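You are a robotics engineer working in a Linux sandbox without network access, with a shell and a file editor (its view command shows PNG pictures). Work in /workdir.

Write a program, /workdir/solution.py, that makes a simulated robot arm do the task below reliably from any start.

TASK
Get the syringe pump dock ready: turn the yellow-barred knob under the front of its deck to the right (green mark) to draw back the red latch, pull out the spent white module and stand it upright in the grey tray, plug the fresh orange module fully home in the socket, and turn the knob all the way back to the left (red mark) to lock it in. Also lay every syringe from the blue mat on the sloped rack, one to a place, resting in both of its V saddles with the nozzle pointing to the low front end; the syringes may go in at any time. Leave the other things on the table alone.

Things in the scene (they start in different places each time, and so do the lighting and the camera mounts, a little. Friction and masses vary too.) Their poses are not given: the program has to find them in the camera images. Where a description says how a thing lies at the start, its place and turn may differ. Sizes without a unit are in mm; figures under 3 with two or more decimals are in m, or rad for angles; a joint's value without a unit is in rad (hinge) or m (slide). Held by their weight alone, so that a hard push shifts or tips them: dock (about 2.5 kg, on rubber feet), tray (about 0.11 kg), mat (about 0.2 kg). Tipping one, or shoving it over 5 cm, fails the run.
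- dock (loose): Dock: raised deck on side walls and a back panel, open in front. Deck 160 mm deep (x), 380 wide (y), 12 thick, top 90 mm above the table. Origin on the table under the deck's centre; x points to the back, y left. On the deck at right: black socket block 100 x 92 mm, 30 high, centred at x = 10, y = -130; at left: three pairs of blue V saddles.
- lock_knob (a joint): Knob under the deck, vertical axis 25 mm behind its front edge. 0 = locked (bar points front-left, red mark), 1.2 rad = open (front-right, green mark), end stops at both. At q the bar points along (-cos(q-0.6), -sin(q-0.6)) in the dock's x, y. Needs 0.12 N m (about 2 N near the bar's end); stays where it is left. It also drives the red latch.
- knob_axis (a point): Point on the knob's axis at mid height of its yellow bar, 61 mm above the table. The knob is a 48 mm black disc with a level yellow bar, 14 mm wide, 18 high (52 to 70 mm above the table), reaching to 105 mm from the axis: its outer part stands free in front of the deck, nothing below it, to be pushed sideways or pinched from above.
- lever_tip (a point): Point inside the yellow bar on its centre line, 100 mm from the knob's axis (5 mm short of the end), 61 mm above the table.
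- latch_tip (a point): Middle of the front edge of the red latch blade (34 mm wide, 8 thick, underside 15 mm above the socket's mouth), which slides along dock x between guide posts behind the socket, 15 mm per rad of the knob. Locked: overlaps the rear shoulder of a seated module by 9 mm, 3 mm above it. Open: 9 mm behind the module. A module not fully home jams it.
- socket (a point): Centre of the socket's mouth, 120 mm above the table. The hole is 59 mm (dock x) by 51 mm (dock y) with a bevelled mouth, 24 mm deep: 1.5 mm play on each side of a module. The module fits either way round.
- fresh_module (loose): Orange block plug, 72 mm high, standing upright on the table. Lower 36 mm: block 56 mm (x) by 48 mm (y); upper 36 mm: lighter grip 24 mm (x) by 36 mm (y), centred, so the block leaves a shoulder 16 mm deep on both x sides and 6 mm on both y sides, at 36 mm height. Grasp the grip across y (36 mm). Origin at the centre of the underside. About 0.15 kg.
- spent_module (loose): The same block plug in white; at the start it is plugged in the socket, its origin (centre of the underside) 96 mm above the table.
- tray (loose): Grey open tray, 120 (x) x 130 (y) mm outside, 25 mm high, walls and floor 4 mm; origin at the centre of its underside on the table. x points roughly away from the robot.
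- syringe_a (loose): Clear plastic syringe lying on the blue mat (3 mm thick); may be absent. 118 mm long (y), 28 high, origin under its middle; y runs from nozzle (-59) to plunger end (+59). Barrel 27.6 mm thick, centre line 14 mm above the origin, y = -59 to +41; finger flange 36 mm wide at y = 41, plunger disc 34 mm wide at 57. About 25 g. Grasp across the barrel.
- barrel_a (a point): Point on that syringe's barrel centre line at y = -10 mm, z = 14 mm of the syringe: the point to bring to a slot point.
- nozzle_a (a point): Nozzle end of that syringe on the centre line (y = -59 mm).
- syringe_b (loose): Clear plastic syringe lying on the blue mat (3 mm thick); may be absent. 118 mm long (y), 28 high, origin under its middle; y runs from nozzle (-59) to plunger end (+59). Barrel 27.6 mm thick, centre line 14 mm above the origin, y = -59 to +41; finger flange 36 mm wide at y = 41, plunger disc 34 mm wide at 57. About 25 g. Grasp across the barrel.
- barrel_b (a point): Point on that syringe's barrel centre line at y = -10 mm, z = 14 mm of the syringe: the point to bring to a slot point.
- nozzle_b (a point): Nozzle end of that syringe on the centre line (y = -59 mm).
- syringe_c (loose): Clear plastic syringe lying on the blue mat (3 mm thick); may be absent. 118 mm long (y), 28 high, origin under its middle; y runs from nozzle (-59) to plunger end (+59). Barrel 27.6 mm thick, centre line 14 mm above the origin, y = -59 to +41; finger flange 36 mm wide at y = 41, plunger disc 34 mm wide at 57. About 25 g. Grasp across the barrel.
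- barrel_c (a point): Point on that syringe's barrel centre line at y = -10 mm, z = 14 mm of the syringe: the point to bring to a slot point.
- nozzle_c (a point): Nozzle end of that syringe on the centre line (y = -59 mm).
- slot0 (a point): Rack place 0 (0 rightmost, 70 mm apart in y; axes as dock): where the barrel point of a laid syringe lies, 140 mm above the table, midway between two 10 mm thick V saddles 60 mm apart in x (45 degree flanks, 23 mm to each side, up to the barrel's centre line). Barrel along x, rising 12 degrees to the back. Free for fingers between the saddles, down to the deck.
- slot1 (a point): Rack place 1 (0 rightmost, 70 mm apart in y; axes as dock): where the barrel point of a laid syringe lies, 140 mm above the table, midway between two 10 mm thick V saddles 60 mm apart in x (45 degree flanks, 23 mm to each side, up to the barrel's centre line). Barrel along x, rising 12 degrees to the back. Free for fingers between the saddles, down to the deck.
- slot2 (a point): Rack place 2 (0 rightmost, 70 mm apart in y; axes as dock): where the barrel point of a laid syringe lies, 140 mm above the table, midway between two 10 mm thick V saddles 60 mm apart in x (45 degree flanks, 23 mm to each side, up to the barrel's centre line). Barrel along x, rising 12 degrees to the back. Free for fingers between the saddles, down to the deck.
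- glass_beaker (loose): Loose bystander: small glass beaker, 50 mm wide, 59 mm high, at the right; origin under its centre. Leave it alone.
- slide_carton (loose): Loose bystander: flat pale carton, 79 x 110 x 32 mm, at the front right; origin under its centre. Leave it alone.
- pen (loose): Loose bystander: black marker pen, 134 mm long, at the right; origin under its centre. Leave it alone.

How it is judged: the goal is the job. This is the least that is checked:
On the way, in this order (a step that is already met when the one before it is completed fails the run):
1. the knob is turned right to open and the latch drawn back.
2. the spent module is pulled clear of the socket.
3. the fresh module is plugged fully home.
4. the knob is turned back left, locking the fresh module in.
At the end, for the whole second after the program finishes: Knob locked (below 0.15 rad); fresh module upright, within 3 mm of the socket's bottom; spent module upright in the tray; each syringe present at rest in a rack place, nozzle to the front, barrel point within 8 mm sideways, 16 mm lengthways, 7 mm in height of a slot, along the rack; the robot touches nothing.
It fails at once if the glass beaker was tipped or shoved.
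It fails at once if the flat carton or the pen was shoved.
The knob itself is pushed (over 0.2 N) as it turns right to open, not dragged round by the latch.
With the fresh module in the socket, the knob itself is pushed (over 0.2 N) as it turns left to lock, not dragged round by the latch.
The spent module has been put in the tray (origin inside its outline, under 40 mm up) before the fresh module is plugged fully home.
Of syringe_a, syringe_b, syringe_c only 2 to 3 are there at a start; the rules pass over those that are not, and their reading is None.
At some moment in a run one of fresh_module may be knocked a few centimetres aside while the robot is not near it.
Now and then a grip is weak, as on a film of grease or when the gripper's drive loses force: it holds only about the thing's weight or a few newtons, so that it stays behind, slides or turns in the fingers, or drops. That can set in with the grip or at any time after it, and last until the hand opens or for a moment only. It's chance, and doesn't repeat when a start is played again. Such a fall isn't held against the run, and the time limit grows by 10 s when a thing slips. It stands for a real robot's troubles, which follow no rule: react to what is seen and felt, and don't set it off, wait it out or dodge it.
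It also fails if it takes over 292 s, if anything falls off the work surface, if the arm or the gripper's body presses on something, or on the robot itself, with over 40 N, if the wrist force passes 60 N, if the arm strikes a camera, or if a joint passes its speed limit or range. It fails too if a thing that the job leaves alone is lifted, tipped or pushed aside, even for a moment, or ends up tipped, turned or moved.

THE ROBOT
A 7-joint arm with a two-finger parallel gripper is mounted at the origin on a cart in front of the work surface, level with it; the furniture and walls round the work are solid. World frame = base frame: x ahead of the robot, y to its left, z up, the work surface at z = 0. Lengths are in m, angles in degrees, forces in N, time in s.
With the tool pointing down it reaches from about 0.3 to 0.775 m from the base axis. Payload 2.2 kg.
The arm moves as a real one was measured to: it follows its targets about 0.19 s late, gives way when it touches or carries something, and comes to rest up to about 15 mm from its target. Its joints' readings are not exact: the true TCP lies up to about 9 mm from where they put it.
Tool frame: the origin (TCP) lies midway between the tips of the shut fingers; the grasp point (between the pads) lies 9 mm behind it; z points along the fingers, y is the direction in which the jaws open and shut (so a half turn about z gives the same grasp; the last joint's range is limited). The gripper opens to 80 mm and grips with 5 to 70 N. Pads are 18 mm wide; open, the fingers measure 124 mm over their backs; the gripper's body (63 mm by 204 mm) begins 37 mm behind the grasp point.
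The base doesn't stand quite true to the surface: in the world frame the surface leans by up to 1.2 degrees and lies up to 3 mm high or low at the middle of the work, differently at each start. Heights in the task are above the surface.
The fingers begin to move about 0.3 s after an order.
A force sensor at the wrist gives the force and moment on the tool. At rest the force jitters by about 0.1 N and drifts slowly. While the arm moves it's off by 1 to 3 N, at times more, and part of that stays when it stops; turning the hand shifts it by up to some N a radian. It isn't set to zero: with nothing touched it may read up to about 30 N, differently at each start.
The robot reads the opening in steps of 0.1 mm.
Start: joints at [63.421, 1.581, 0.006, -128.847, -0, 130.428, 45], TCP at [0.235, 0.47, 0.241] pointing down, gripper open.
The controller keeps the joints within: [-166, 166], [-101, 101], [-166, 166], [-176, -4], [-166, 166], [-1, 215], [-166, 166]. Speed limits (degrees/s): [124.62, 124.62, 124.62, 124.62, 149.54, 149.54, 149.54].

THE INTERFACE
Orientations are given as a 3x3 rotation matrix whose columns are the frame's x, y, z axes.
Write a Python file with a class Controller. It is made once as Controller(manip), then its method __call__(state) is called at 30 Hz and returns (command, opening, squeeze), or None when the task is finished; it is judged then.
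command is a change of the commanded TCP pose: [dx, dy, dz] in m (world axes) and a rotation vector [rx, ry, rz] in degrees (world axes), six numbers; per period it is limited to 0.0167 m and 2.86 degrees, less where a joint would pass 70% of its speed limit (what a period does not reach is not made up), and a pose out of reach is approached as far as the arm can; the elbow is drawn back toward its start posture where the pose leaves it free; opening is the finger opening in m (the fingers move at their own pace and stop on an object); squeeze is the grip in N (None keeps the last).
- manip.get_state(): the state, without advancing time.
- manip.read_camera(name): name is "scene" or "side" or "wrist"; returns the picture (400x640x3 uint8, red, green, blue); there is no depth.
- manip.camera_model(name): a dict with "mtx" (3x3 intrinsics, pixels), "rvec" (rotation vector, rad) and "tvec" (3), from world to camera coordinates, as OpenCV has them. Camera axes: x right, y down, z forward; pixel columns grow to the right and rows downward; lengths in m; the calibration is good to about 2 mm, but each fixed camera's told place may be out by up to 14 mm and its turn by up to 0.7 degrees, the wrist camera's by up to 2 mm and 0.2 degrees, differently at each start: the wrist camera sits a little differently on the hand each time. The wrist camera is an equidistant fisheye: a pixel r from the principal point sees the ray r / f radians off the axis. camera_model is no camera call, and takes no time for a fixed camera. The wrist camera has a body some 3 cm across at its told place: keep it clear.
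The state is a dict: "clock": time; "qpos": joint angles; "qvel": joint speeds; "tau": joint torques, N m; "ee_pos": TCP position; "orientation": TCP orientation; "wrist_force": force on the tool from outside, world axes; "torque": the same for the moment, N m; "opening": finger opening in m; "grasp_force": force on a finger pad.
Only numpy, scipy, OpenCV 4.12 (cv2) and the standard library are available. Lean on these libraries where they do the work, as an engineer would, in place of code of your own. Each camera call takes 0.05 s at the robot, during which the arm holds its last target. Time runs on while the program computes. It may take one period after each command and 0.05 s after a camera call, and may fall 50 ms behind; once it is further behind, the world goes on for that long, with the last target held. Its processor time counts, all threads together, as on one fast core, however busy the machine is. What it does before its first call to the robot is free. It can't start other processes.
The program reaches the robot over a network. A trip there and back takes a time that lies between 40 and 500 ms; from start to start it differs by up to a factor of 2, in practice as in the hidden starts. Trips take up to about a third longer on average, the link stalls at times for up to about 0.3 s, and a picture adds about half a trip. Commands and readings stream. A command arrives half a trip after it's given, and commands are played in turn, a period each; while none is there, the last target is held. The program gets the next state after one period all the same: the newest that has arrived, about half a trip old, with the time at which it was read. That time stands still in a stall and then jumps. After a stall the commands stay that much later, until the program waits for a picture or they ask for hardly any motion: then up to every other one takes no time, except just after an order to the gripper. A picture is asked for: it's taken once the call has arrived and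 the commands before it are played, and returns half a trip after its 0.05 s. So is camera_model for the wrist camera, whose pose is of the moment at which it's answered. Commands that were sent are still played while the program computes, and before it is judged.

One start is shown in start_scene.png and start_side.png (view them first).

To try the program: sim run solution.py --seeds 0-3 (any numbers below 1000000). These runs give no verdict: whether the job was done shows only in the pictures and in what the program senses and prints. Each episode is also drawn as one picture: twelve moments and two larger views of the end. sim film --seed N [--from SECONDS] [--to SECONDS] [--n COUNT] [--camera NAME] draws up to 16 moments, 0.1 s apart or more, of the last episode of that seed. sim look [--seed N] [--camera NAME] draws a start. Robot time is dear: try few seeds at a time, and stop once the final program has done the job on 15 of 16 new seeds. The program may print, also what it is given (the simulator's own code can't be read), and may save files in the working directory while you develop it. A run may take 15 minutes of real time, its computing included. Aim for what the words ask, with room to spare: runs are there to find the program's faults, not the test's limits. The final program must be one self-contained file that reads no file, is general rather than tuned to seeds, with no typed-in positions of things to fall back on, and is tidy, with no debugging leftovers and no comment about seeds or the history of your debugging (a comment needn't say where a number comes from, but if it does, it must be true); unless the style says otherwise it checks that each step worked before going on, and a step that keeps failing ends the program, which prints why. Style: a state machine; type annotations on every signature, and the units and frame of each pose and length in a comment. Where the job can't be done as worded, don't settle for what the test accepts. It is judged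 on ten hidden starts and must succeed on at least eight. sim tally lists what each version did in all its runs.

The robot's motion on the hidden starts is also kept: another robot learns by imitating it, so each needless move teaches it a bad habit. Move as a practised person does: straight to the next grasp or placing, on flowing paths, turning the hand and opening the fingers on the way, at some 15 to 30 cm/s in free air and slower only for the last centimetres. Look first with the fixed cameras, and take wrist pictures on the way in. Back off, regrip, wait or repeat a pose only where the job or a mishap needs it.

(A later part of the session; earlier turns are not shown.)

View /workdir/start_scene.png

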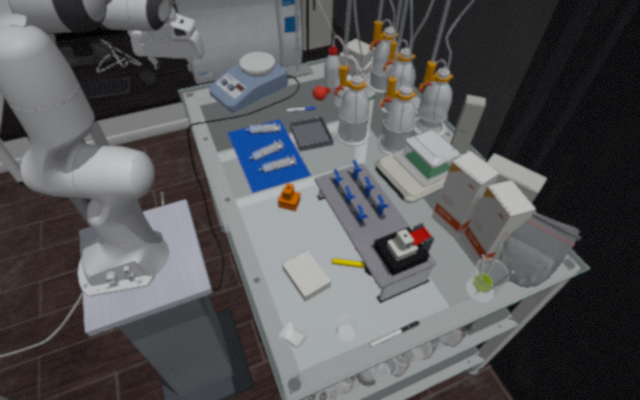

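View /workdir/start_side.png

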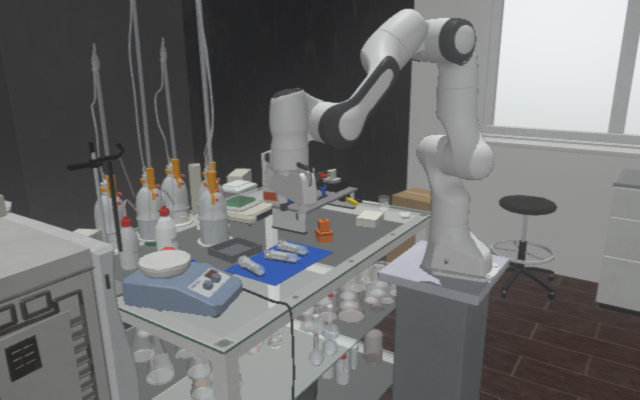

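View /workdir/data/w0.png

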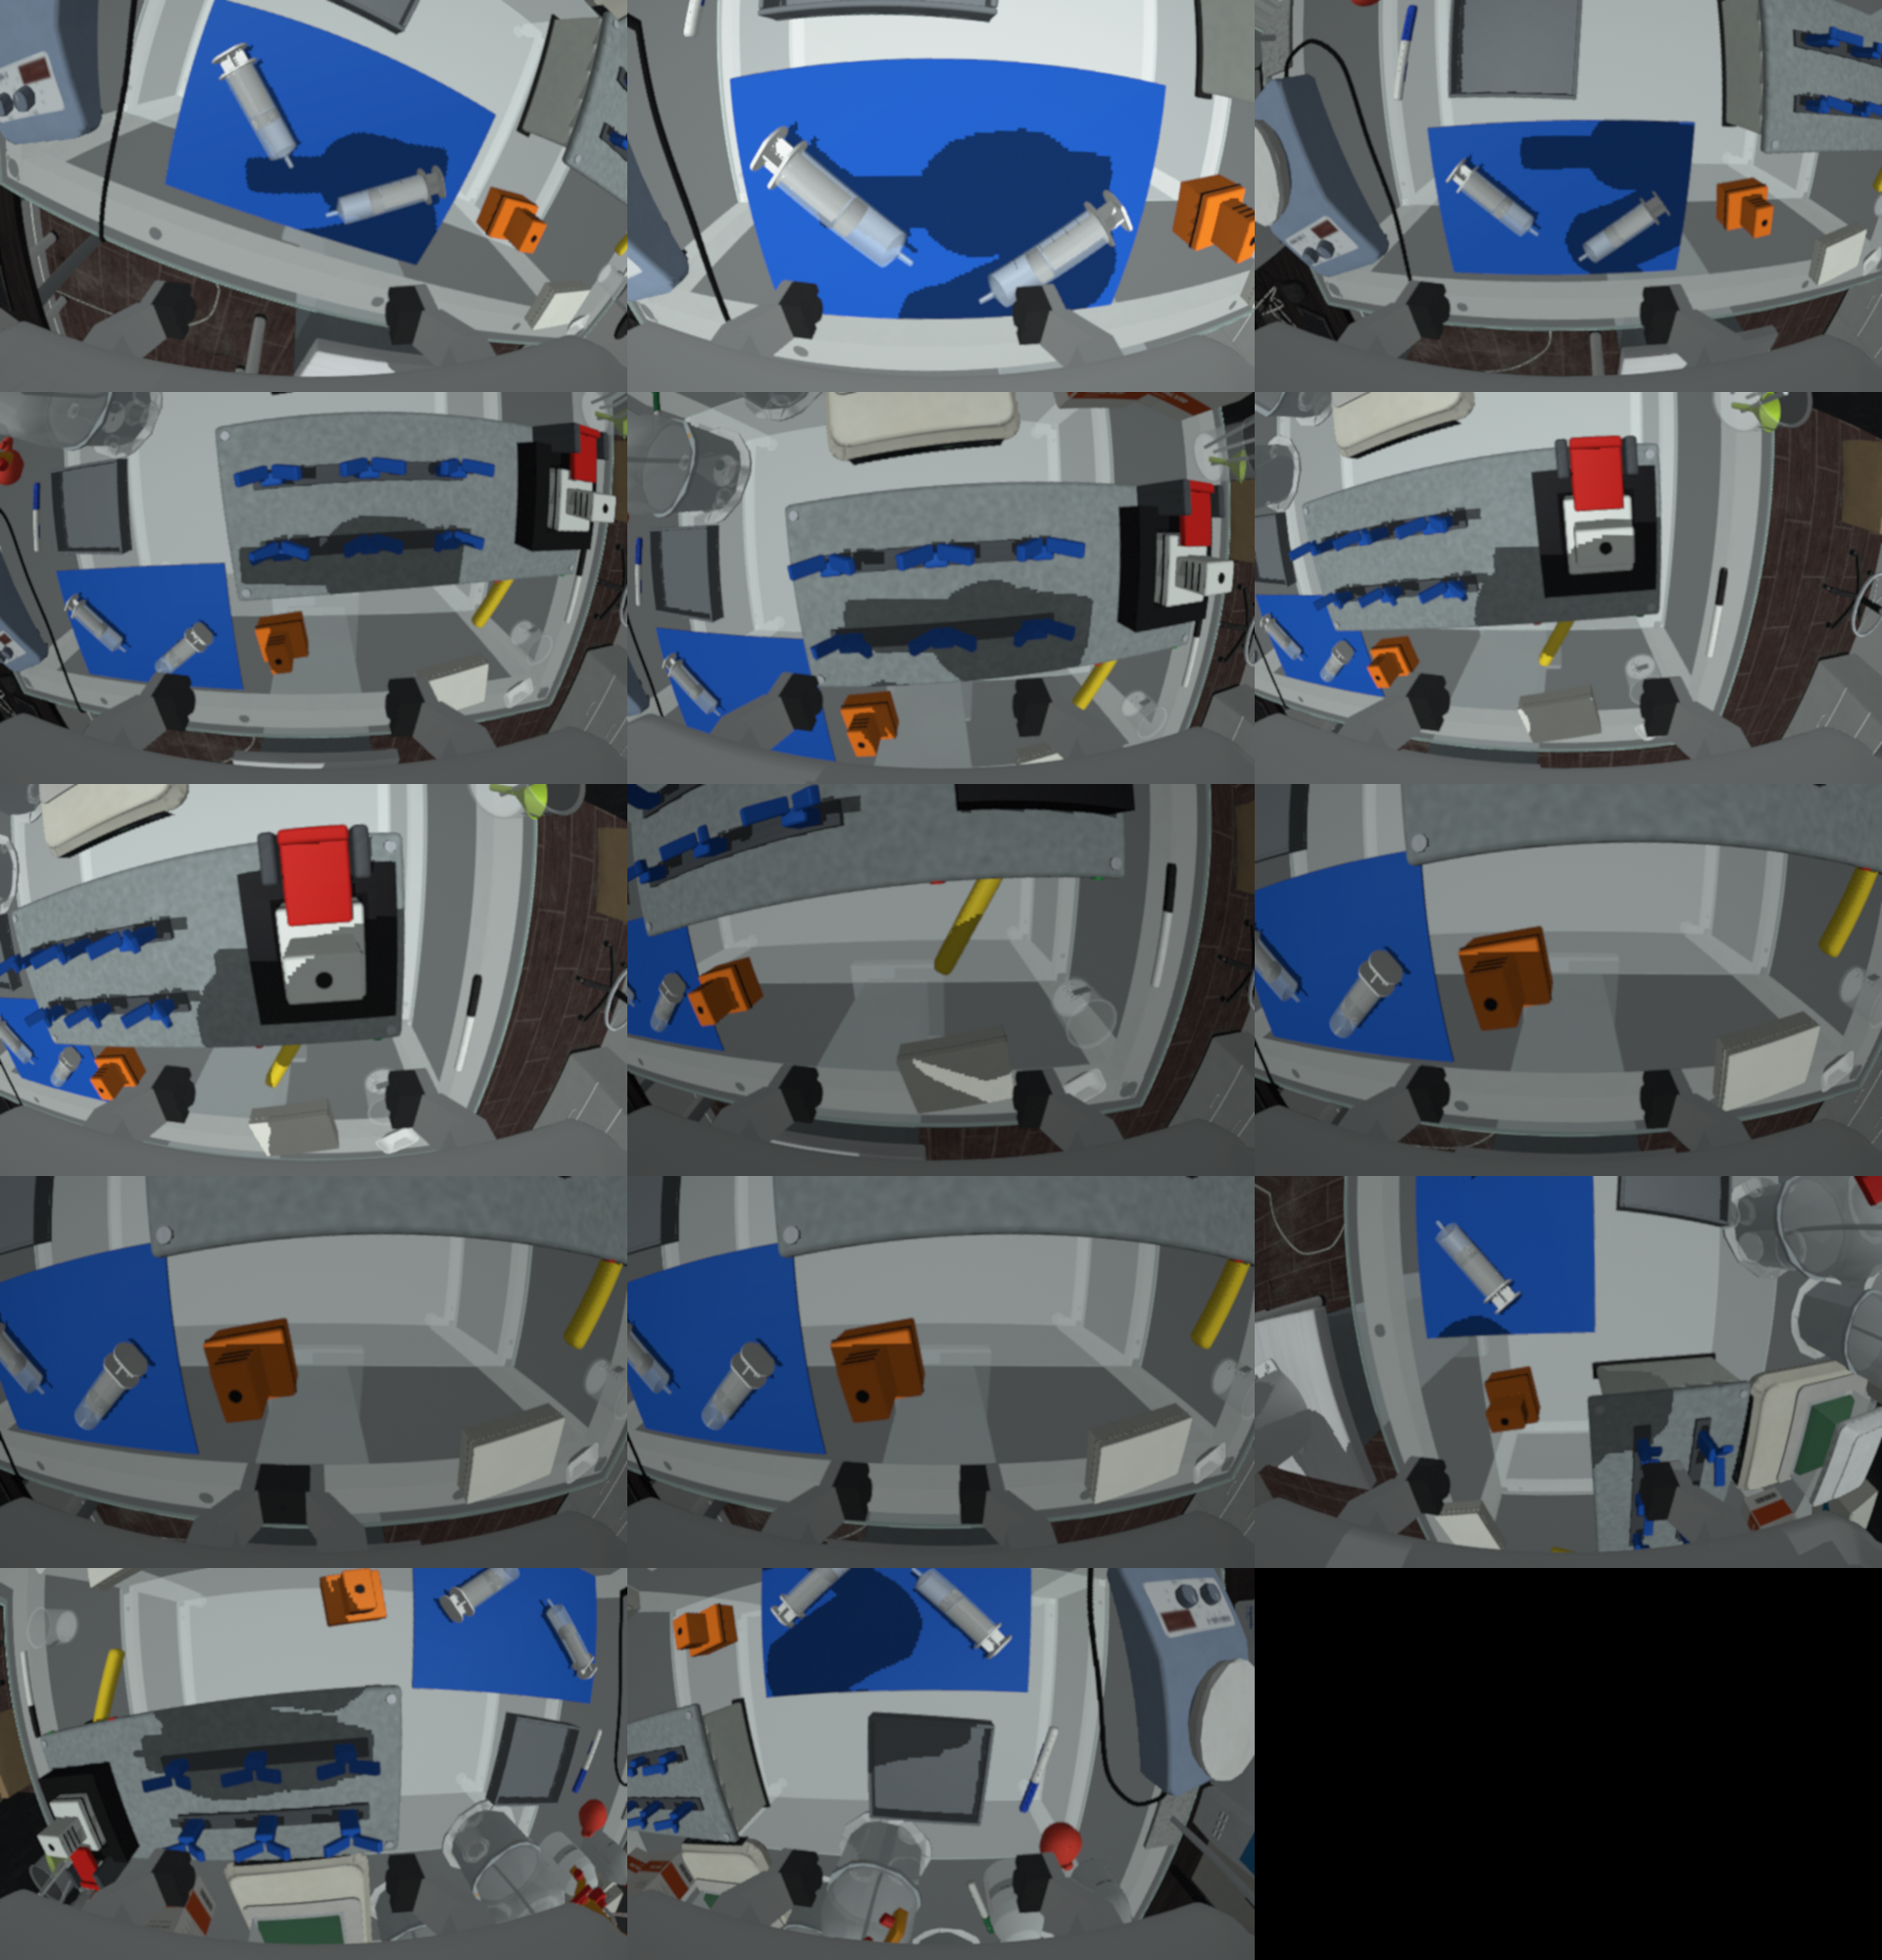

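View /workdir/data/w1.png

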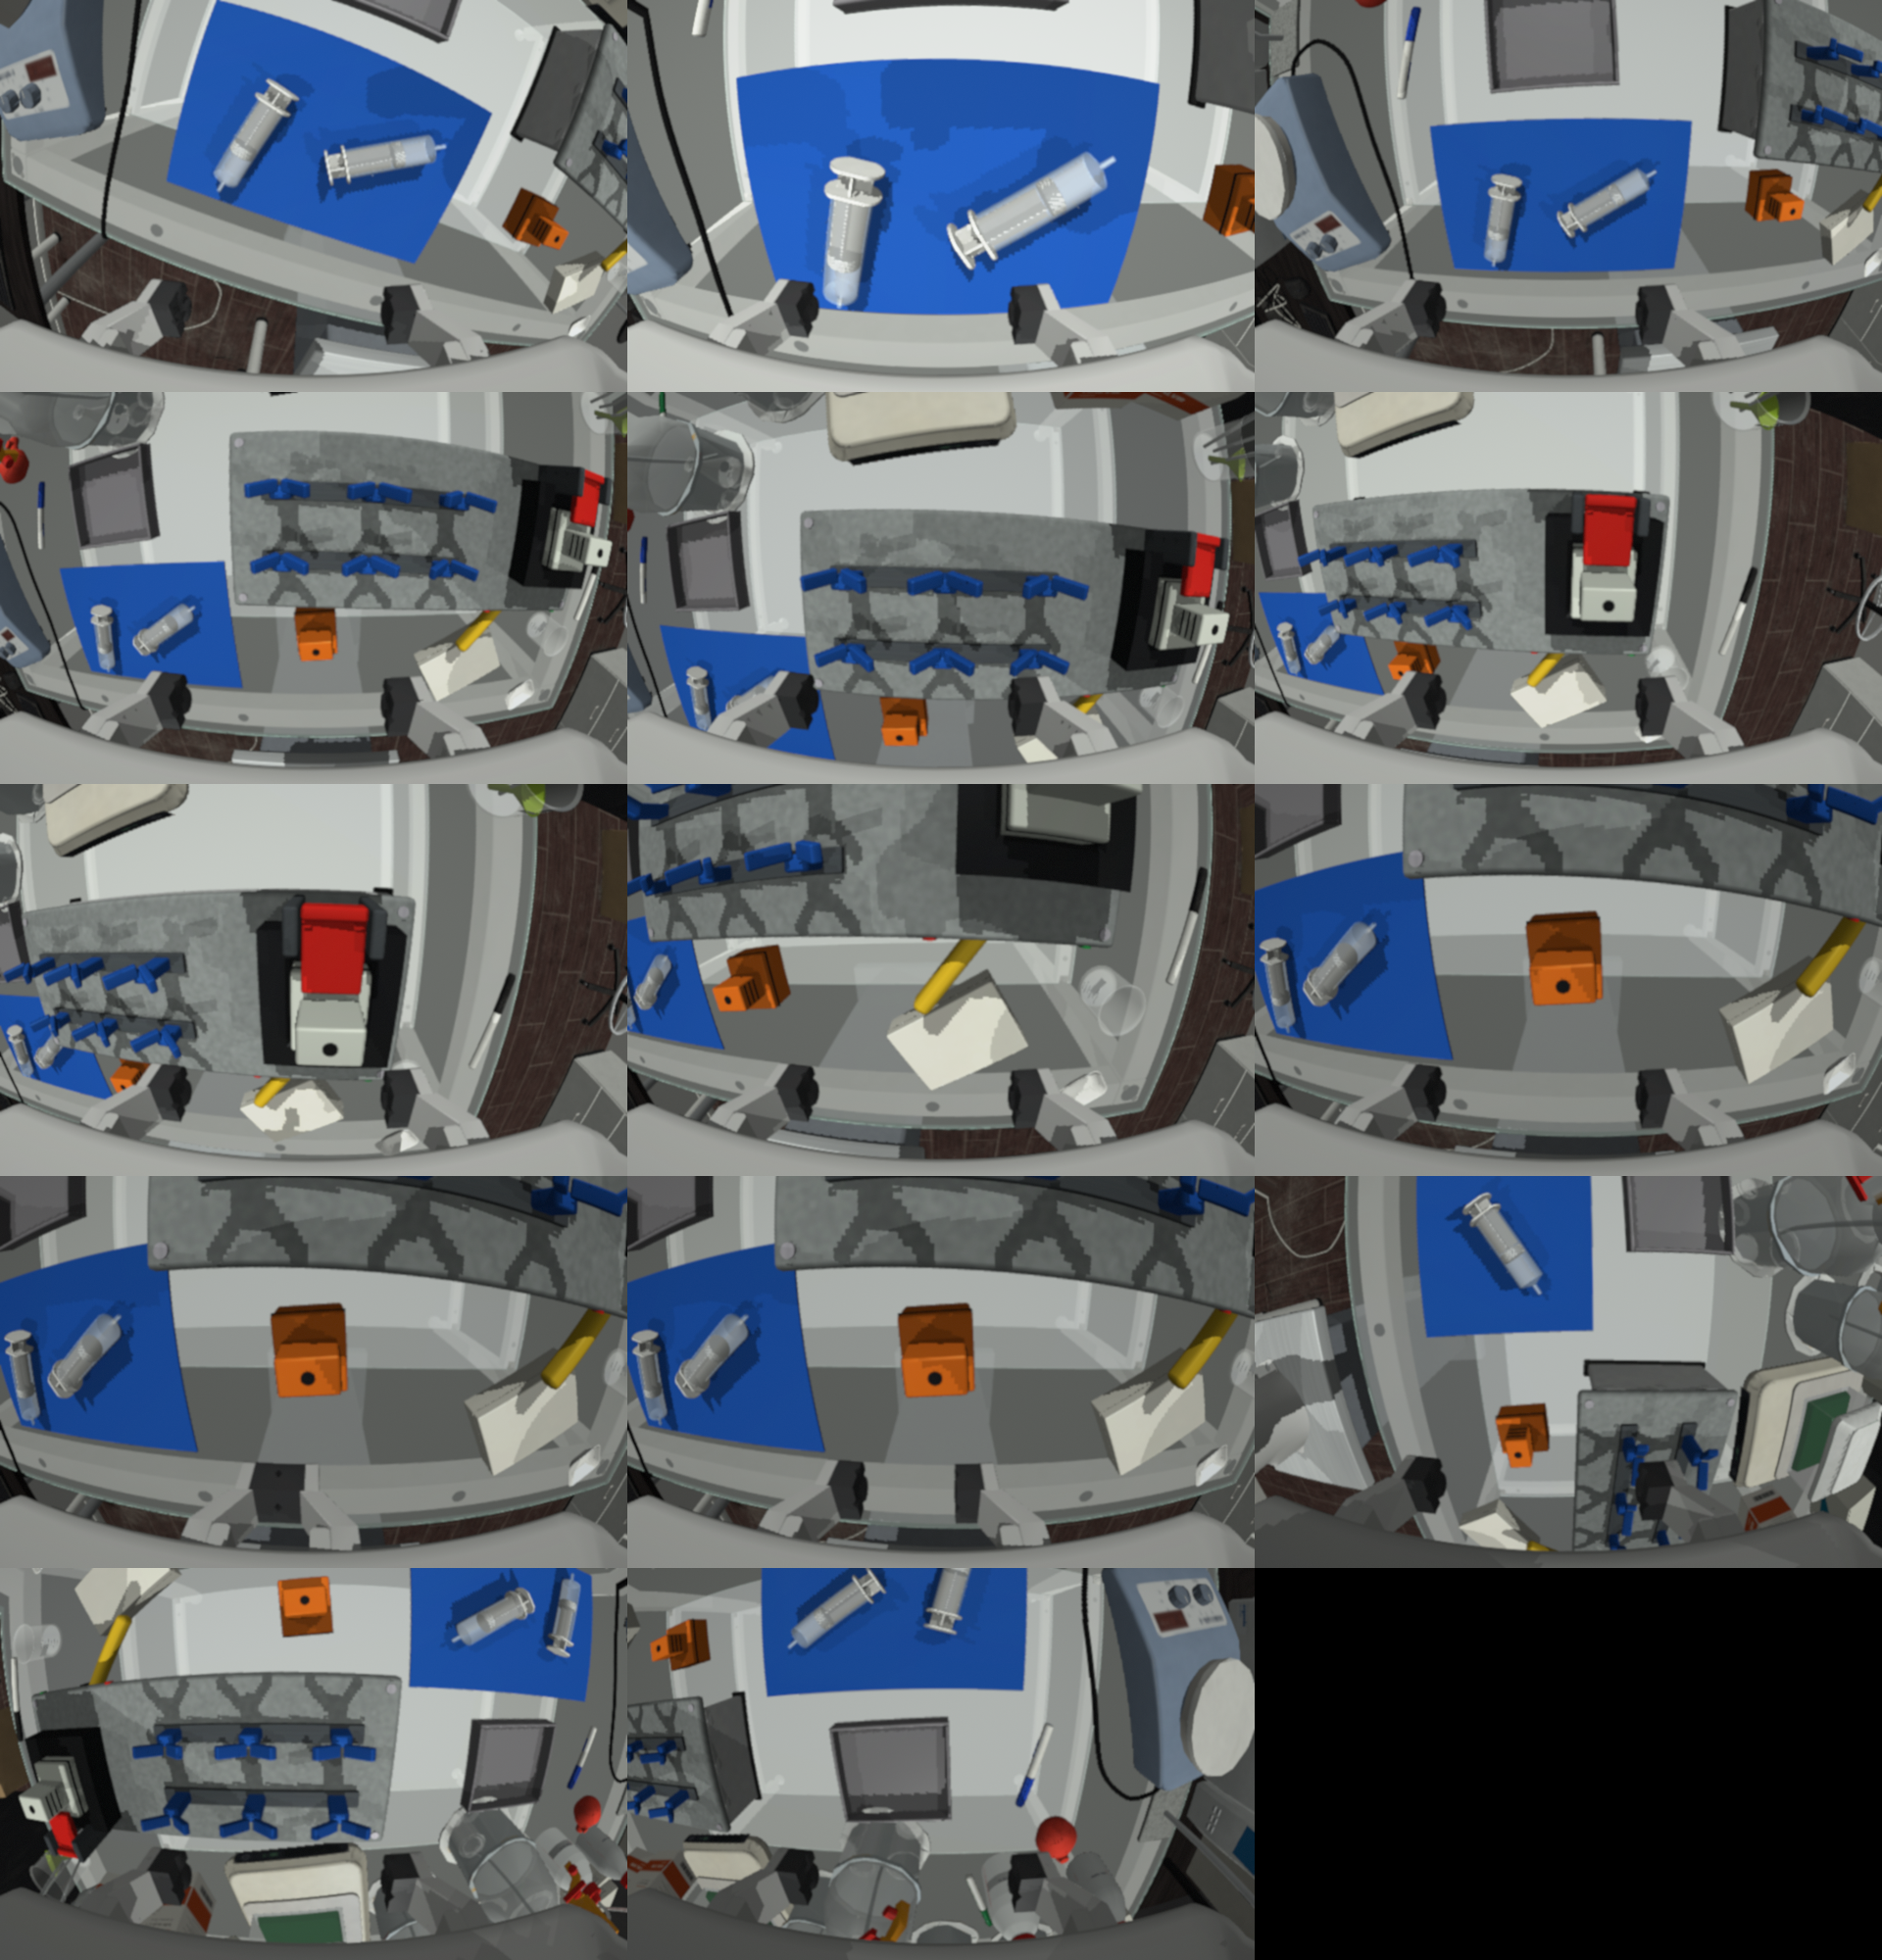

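```bash
cd /workdir; cat > dev/c.py <<'E'
import pickle, numpy as np, cv2
D=[[p for p in pickle.load(open(f'data/p1_{k}.pkl','rb'))['pics'] if p['cam']=='wrist'] for k in range(2)]
def crop(k,i,x,y,w=160,h=160):
    im=D[k][i]['im'][y:y+h,x:x+w,::-1]
    im=(255*(im/255.)**.7).astype(np.uint8)
    return cv2.resize(im,(480,480),interpolation=cv2.INTER_CUBIC)
c=[crop(0,7,220,30,220,220),crop(1,7,240,90,220,220),crop(0,5,480,70),crop(1,13,0,150),
crop(0,9,180,130),crop(0,2,480,150),crop(1,13,200,130),crop(1,5,240,160),
crop(0,2,110,110,200,200),crop(1,2,310,130,200,200),crop(1,2,140,140,200,200),crop(0,9,40,130)]
cv2.imwrite('data/z.png',np.vstack([np.hstack(c[r*4:r*4+4]) for r in range(3)]))
E
python3 dev/c.py
cat > dev/dyn.py <<'E'
import pickle, numpy as np
from scipy.spatial.transform import Rotation as Rot
from scipy.optimize import least_squares
np.set_printoptions(precision=3,suppress=True,linewidth=200)
DH=[(0,.333,0),(0,0,-90),(0,.316,90),(.0825,0,90),(-.0825,.384,-90),(0,0,90),(.088,0,90)]
def fk(q):
    T=np.eye(4);Z=[];O=[]
    for (a,d,al),t in zip(DH,np.radians(q)):
        al=np.radians(al);ca,sa,c,s=np.cos(al),np.sin(al),np.cos(t),np.sin(t)
        T=T@np.array([[c,-s,0,a],[s*ca,c*ca,-sa,-sa*d],[s*sa,c*sa,ca,ca*d],[0,0,0,1]]);Z.append(T[:3,2]);O.append(T[:3,3])
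    p=T[:3,3]+T[:3,2]*(.107+.1124);Z=np.array(Z);O=np.array(O)
    return p,T[:3,:3]@Rot.from_euler('z',-45,degrees=True).as_matrix(),np.vstack([np.cross(Z,p-O).T,Z.T])
if __name__=='__main__':
    d=pickle.load(open('data/p1_0.pkl','rb'))
    for p in d['pics']:
        if p['cam']!='wrist':continue
        st=p['e'];a,R,J=fk(st['qpos']);L=[l for l in d['log'] if l[0]['clock']<=p['a']['clock']][-1]
        e=np.r_[st['ee_pos']-L[1],Rot.from_matrix(st['orientation']@L[2].T).as_rotvec()]
        print(st['qpos'],(a-st['ee_pos'])*1e3,np.degrees(np.linalg.pinv(J)@e))
E
python3 dev/dyn.py
```

View /workdir/data/z.png

```text
[  63.418    1.519    0.005 -128.807    0.     130.435   45.   ] [ 0.   0.  -0.2] [ 0.014 -0.041  0.015 -0.071 -0.     0.14  -0.018]
[  42.059    1.883   -8.595 -134.947    0.     136.174   57.548] [-0.001 -0.002 -0.2  ] [-0.105 -0.636 -0.104 -0.072 -0.55  -1.189 -0.877]
[  37.709   17.825   -5.798 -131.673    3.197  148.824   73.655] [-0.001 -0.001 -0.2  ] [-0.177 -0.185 -0.045 -0.188 -0.297 -0.539 -0.752]
[  31.126    7.148   -4.696 -122.194    1.473  130.324   71.296] [ 0.002  0.003 -0.2  ] [-0.046  0.111  0.04  -0.25   0.734  1.37   0.28 ]
[   8.487    5.228   -8.568 -121.541    1.337  127.856   44.722] [ 0.004  0.001 -0.2  ] [ 0.084 -0.548  0.058 -0.971  0.258  1.429  0.537]
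[   1.789   11.077   -5.748 -123.632    2.291  145.811   39.627] [ 0.039 -0.002 -0.196] [ 0.299  0.413 -0.24   0.542 -0.976 -0.89   0.983]
[ -14.521   18.113   -6.05  -103.534    2.348  122.711   23.907] [ 0.004 -0.001 -0.2  ] [ 0.176 -0.716  0.014 -1.258  0.061  1.727  0.523]
[ -18.048   24.386   -3.717 -101.241    2.311  125.188   22.867] [-0.001  0.002 -0.2  ] [ 0.07  -0.323  0.068 -0.277  0.368 -0.42   0.558]
[ -19.533    6.056   -2.306 -133.577    1.076  138.746   22.867] [-0.002  0.003 -0.2  ] [ 0.001  1.161  0.118  1.642  0.738 -1.362  0.083]
[  -6.425    1.957    6.232 -147.316    0.944  148.251   43.67 ] [-0.004  0.002 -0.2  ] [-0.154  1.336 -0.026  1.557  1.029 -1.248 -1.384]
[  -4.047    1.957    3.867 -147.316    0.944  148.251   43.67 ] [-0.004  0.002 -0.2  ] [-0.149  1.338 -0.025  1.556  0.98  -1.247 -1.348]
[  -3.002    1.957    2.827 -147.315    0.944  148.251   43.67 ] [-0.004  0.002 -0.2  ] [-0.151  1.343 -0.031  1.546  0.96  -1.23  -1.271]
[   7.219   -0.862    4.065 -132.651    0.677  133.077  -33.216] [ 0.004  0.002 -0.2  ] [ 0.001 -0.15  -0.002 -0.763  0.613  1.902  0.606]
[  -1.295    9.679   -0.644 -118.678    0.677  129.614 -136.479] [ 0.004  0.001 -0.2  ] [ 0.009 -0.703  0.031 -1.334  0.524  1.89   0.574]
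[  22.215   21.474    5.483 -101.568   -1.942  124.176 -107.124] [ 0.003  0.003 -0.2  ] [-0.428 -0.873  0.158 -1.615  0.473  1.982 -0.991]
```

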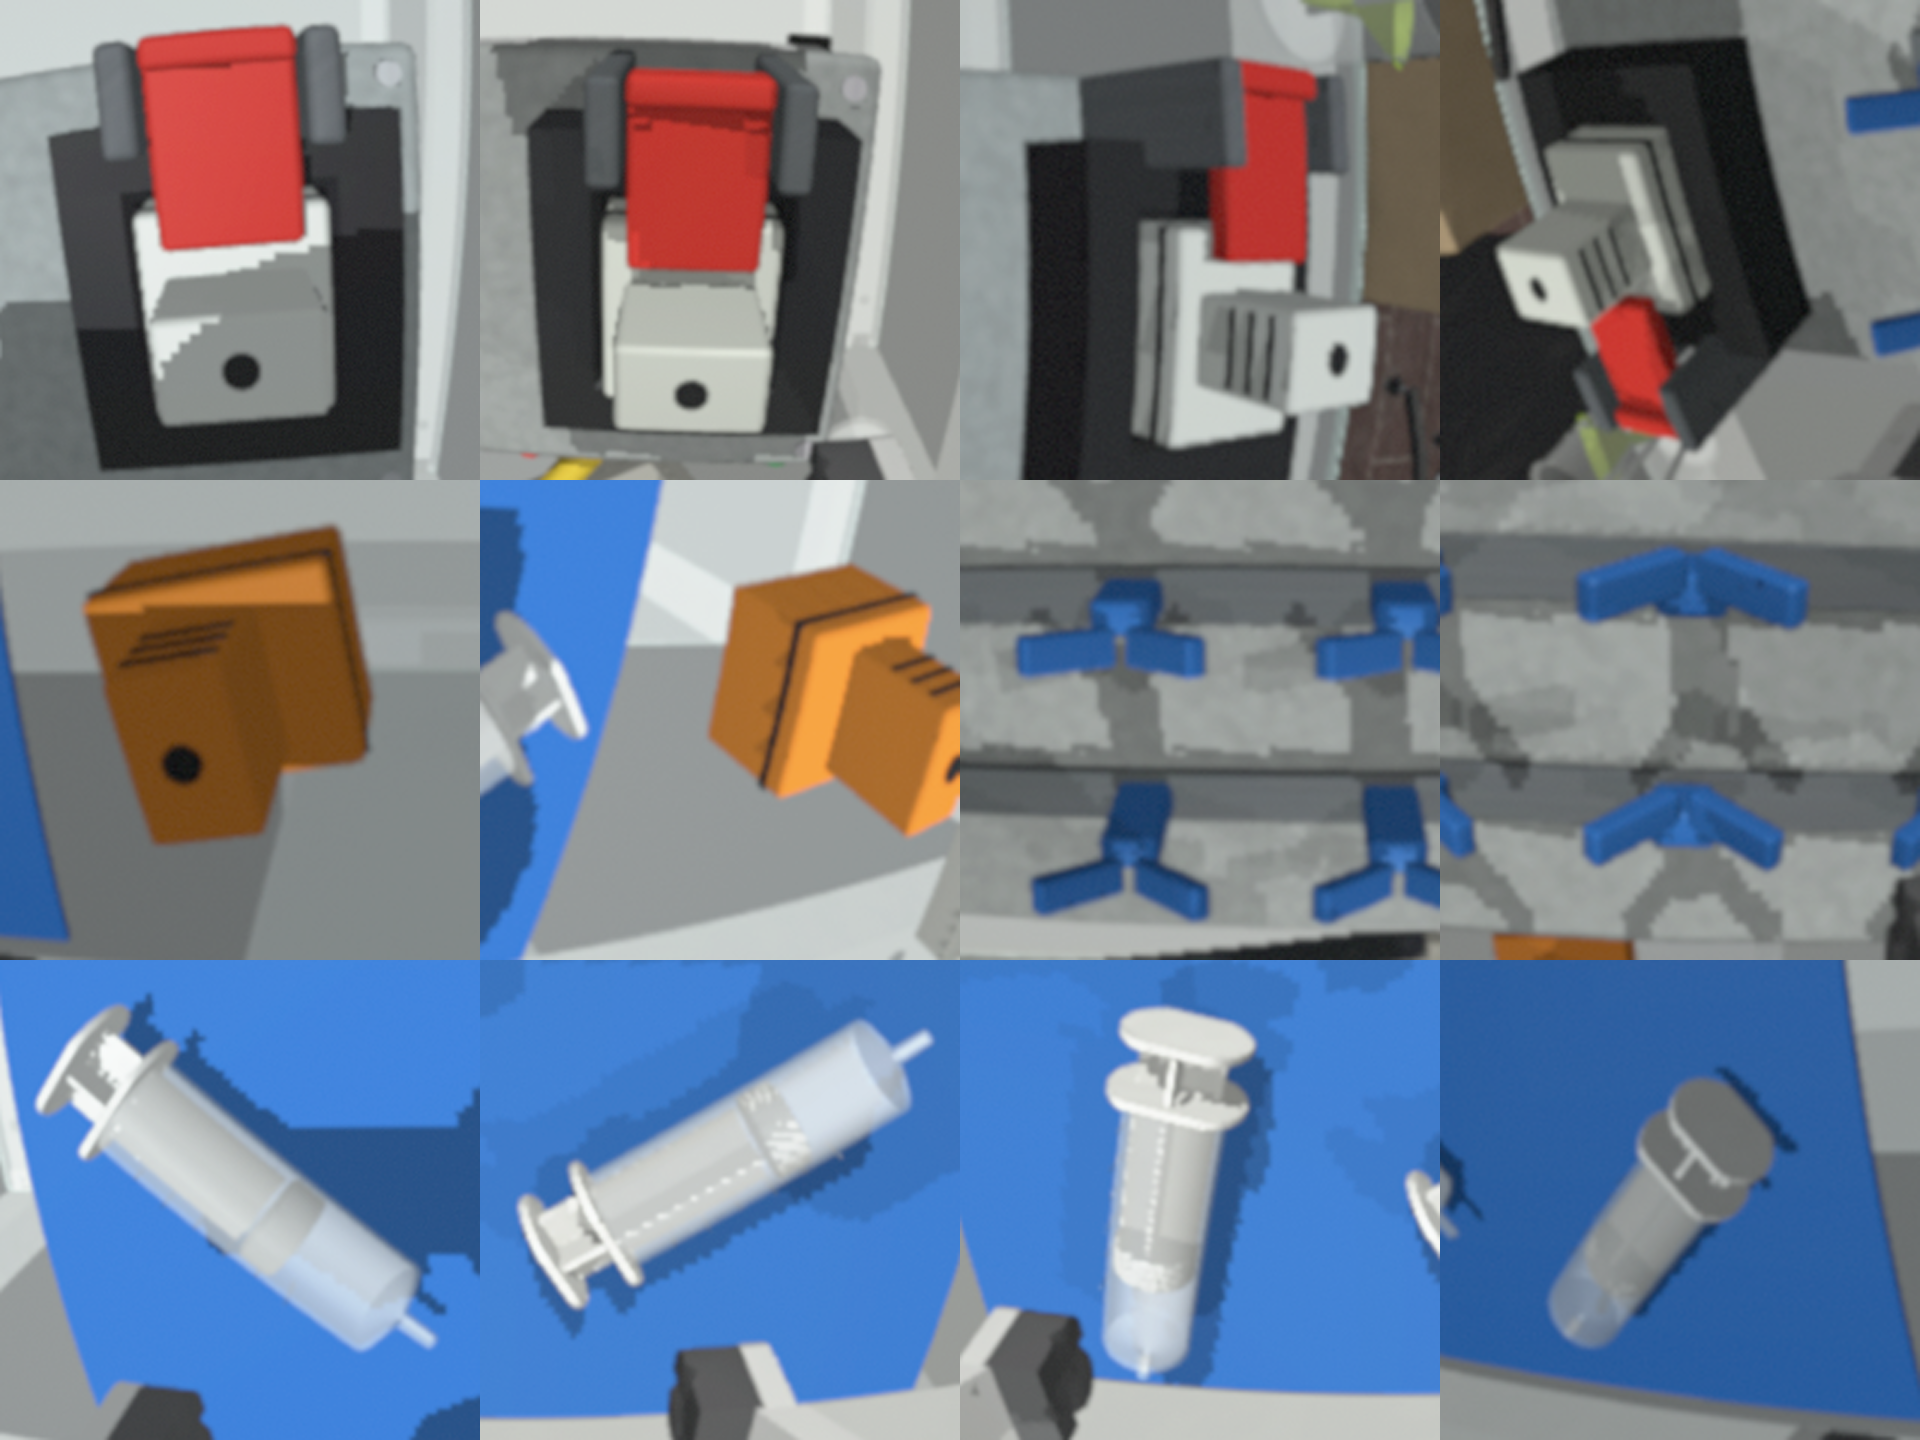

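```bash
cd /workdir; cat > dev/dyn2.py <<'E'
import sys; sys.path.insert(0,'dev')
from dyn import *
from scipy.signal import savgol_filter
d=pickle.load(open('data/p1_0.pkl','rb'))
L=d['log']
t=np.array([l[0]['clock'] for l in L]); q=np.array([l[0]['qpos'] for l in L]); qd=np.radians([l[0]['qvel'] for l in L])
P=np.array([l[1] for l in L]); Rc=Rot.from_matrix([l[2] for l in L]); Pm=np.array([l[0]['ee_pos'] for l in L]); Rm=Rot.from_matrix([l[0]['orientation'] for l in L])
print(np.round(np.diff(t)[:80],3))
J=np.array([fk(x)[2] for x in q])
qdd=savgol_filter(qd,7,2,deriv=1,delta=1/30,axis=0)
best=None
idx=np.arange(10,len(t)-1)
for lag in [2,3,4,5,6]:
    E=np.c_[P[idx-lag]-Pm[idx],(Rc[idx-lag]*Rm[idx].inv()).as_rotvec()]
    mv=(np.abs(qd[idx][:,[1,3,5]])>.02).all(1)
    def res(x,full=False):
        x=np.exp(x);Kq=x[:7];Kx=np.repeat(x[7:9],3);Dq=x[9:16];Dx=np.repeat(x[16:18],3);F=x[18:25]
        j=J[idx]
        K=np.diag(Kq)+np.einsum('nai,a,naj->nij',j,Kx,j); D=np.diag(Dq)+np.einsum('nai,a,naj->nij',j,Dx,j)
        tau=np.einsum('nij,nj->ni',D,qd[idx])+F*np.tanh(qd[idx]/.01)+np.einsum('nai,naj,nj->ni',j[:,:3],j[:,:3],qdd[idx])*x[25]
        e=np.einsum('nai,ni->na',j,np.linalg.solve(K,tau[...,None])[...,0])
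        r=((e-E)*[1e3,1e3,1e3,200,200,200])[mv]
        return r if full else np.r_[r.ravel(),(np.log(x)-x0)*3]
    x0=np.log([40,30,50,25,35,25,10,750,15,4,6,5,5,3,2,1,37,2,1,1,1,1,.5,.5,.3,4])
    s=least_squares(res,x0,loss='soft_l1')
    print(lag,s.cost,res(s.x,True).std(0),np.exp(s.x))
E
python3 dev/dyn2.py
```

```text
[0.567 0.033 0.05  0.033 0.017 0.017 0.058 0.042 0.017 0.042 0.033 0.033 0.033 0.025 0.033 0.042 0.025 0.05  0.017 0.05  0.025 0.033 0.042 0.033 0.025 0.033 0.042 0.017 0.05  0.025 0.042 0.033 0.033
 0.033 0.017 0.05  0.025 0.042 0.033 0.033 0.017 0.05  0.033 0.025 0.033 0.025 0.042 0.042 0.033 0.033 0.033 0.033 0.033 0.025 0.033 0.042 0.025 0.025 0.05  0.025 0.042 0.033 0.033 0.033 0.025 0.033
 0.042 0.033 0.033 0.025 0.042 0.033 0.025 0.017 0.058 0.025 0.033 0.033 0.042 0.033]
2 4036.4760259465743 [ 4.951  4.532  4.615  1.432  2.246 10.225] [ 70.605   2.801 190.268   9.905  17.542  15.508  13.16  279.149  24.587   3.171   0.118   2.453   3.836   1.639   1.917   4.164  59.971   9.042   2.479   0.641   8.626   0.149   0.785   0.896
   0.287  10.341]
3 3602.2723502082627 [4.385 4.184 4.161 1.352 1.981 9.417] [ 85.728   3.135 242.614  14.397  16.511  16.097  12.652 275.51   23.535   2.911   0.159   2.736   4.893   1.597   1.65    3.623  53.193   8.077   2.601   0.659   8.966   0.23    0.733   0.914
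   0.283   9.024]
4 3244.002670671489 [3.891 4.049 3.984 1.3   1.719 8.724] [109.242   4.3   314.636  18.528  15.487  18.716  10.945 284.131  19.941   2.968   0.412   2.993   5.733   1.506   1.751   2.766  48.483   6.382   2.792   0.635   9.334   0.34    0.666   0.921
   0.257   7.765]
5 2941.111768424523 [3.706 3.921 3.717 1.209 1.511 8.131] [ 99.632  22.547 291.302  49.802  17.191  16.612   7.142 203.26   14.161   4.761   4.043   2.139  12.211   1.709   1.066   1.495  23.34    4.28    2.286   0.818   6.975   1.107   0.544   0.727
   0.202   5.15 ]
6 2705.3393805790665 [3.388 4.    3.667 1.159 1.231 7.735] [131.824  31.545 302.378  50.386  18.195  23.304   6.245 211.478  11.904   4.691   5.431   1.707  11.629   1.539   1.195   1.056  16.496   3.403   2.576   0.906   5.94    1.064   0.52    0.879
   0.185   3.998]
```

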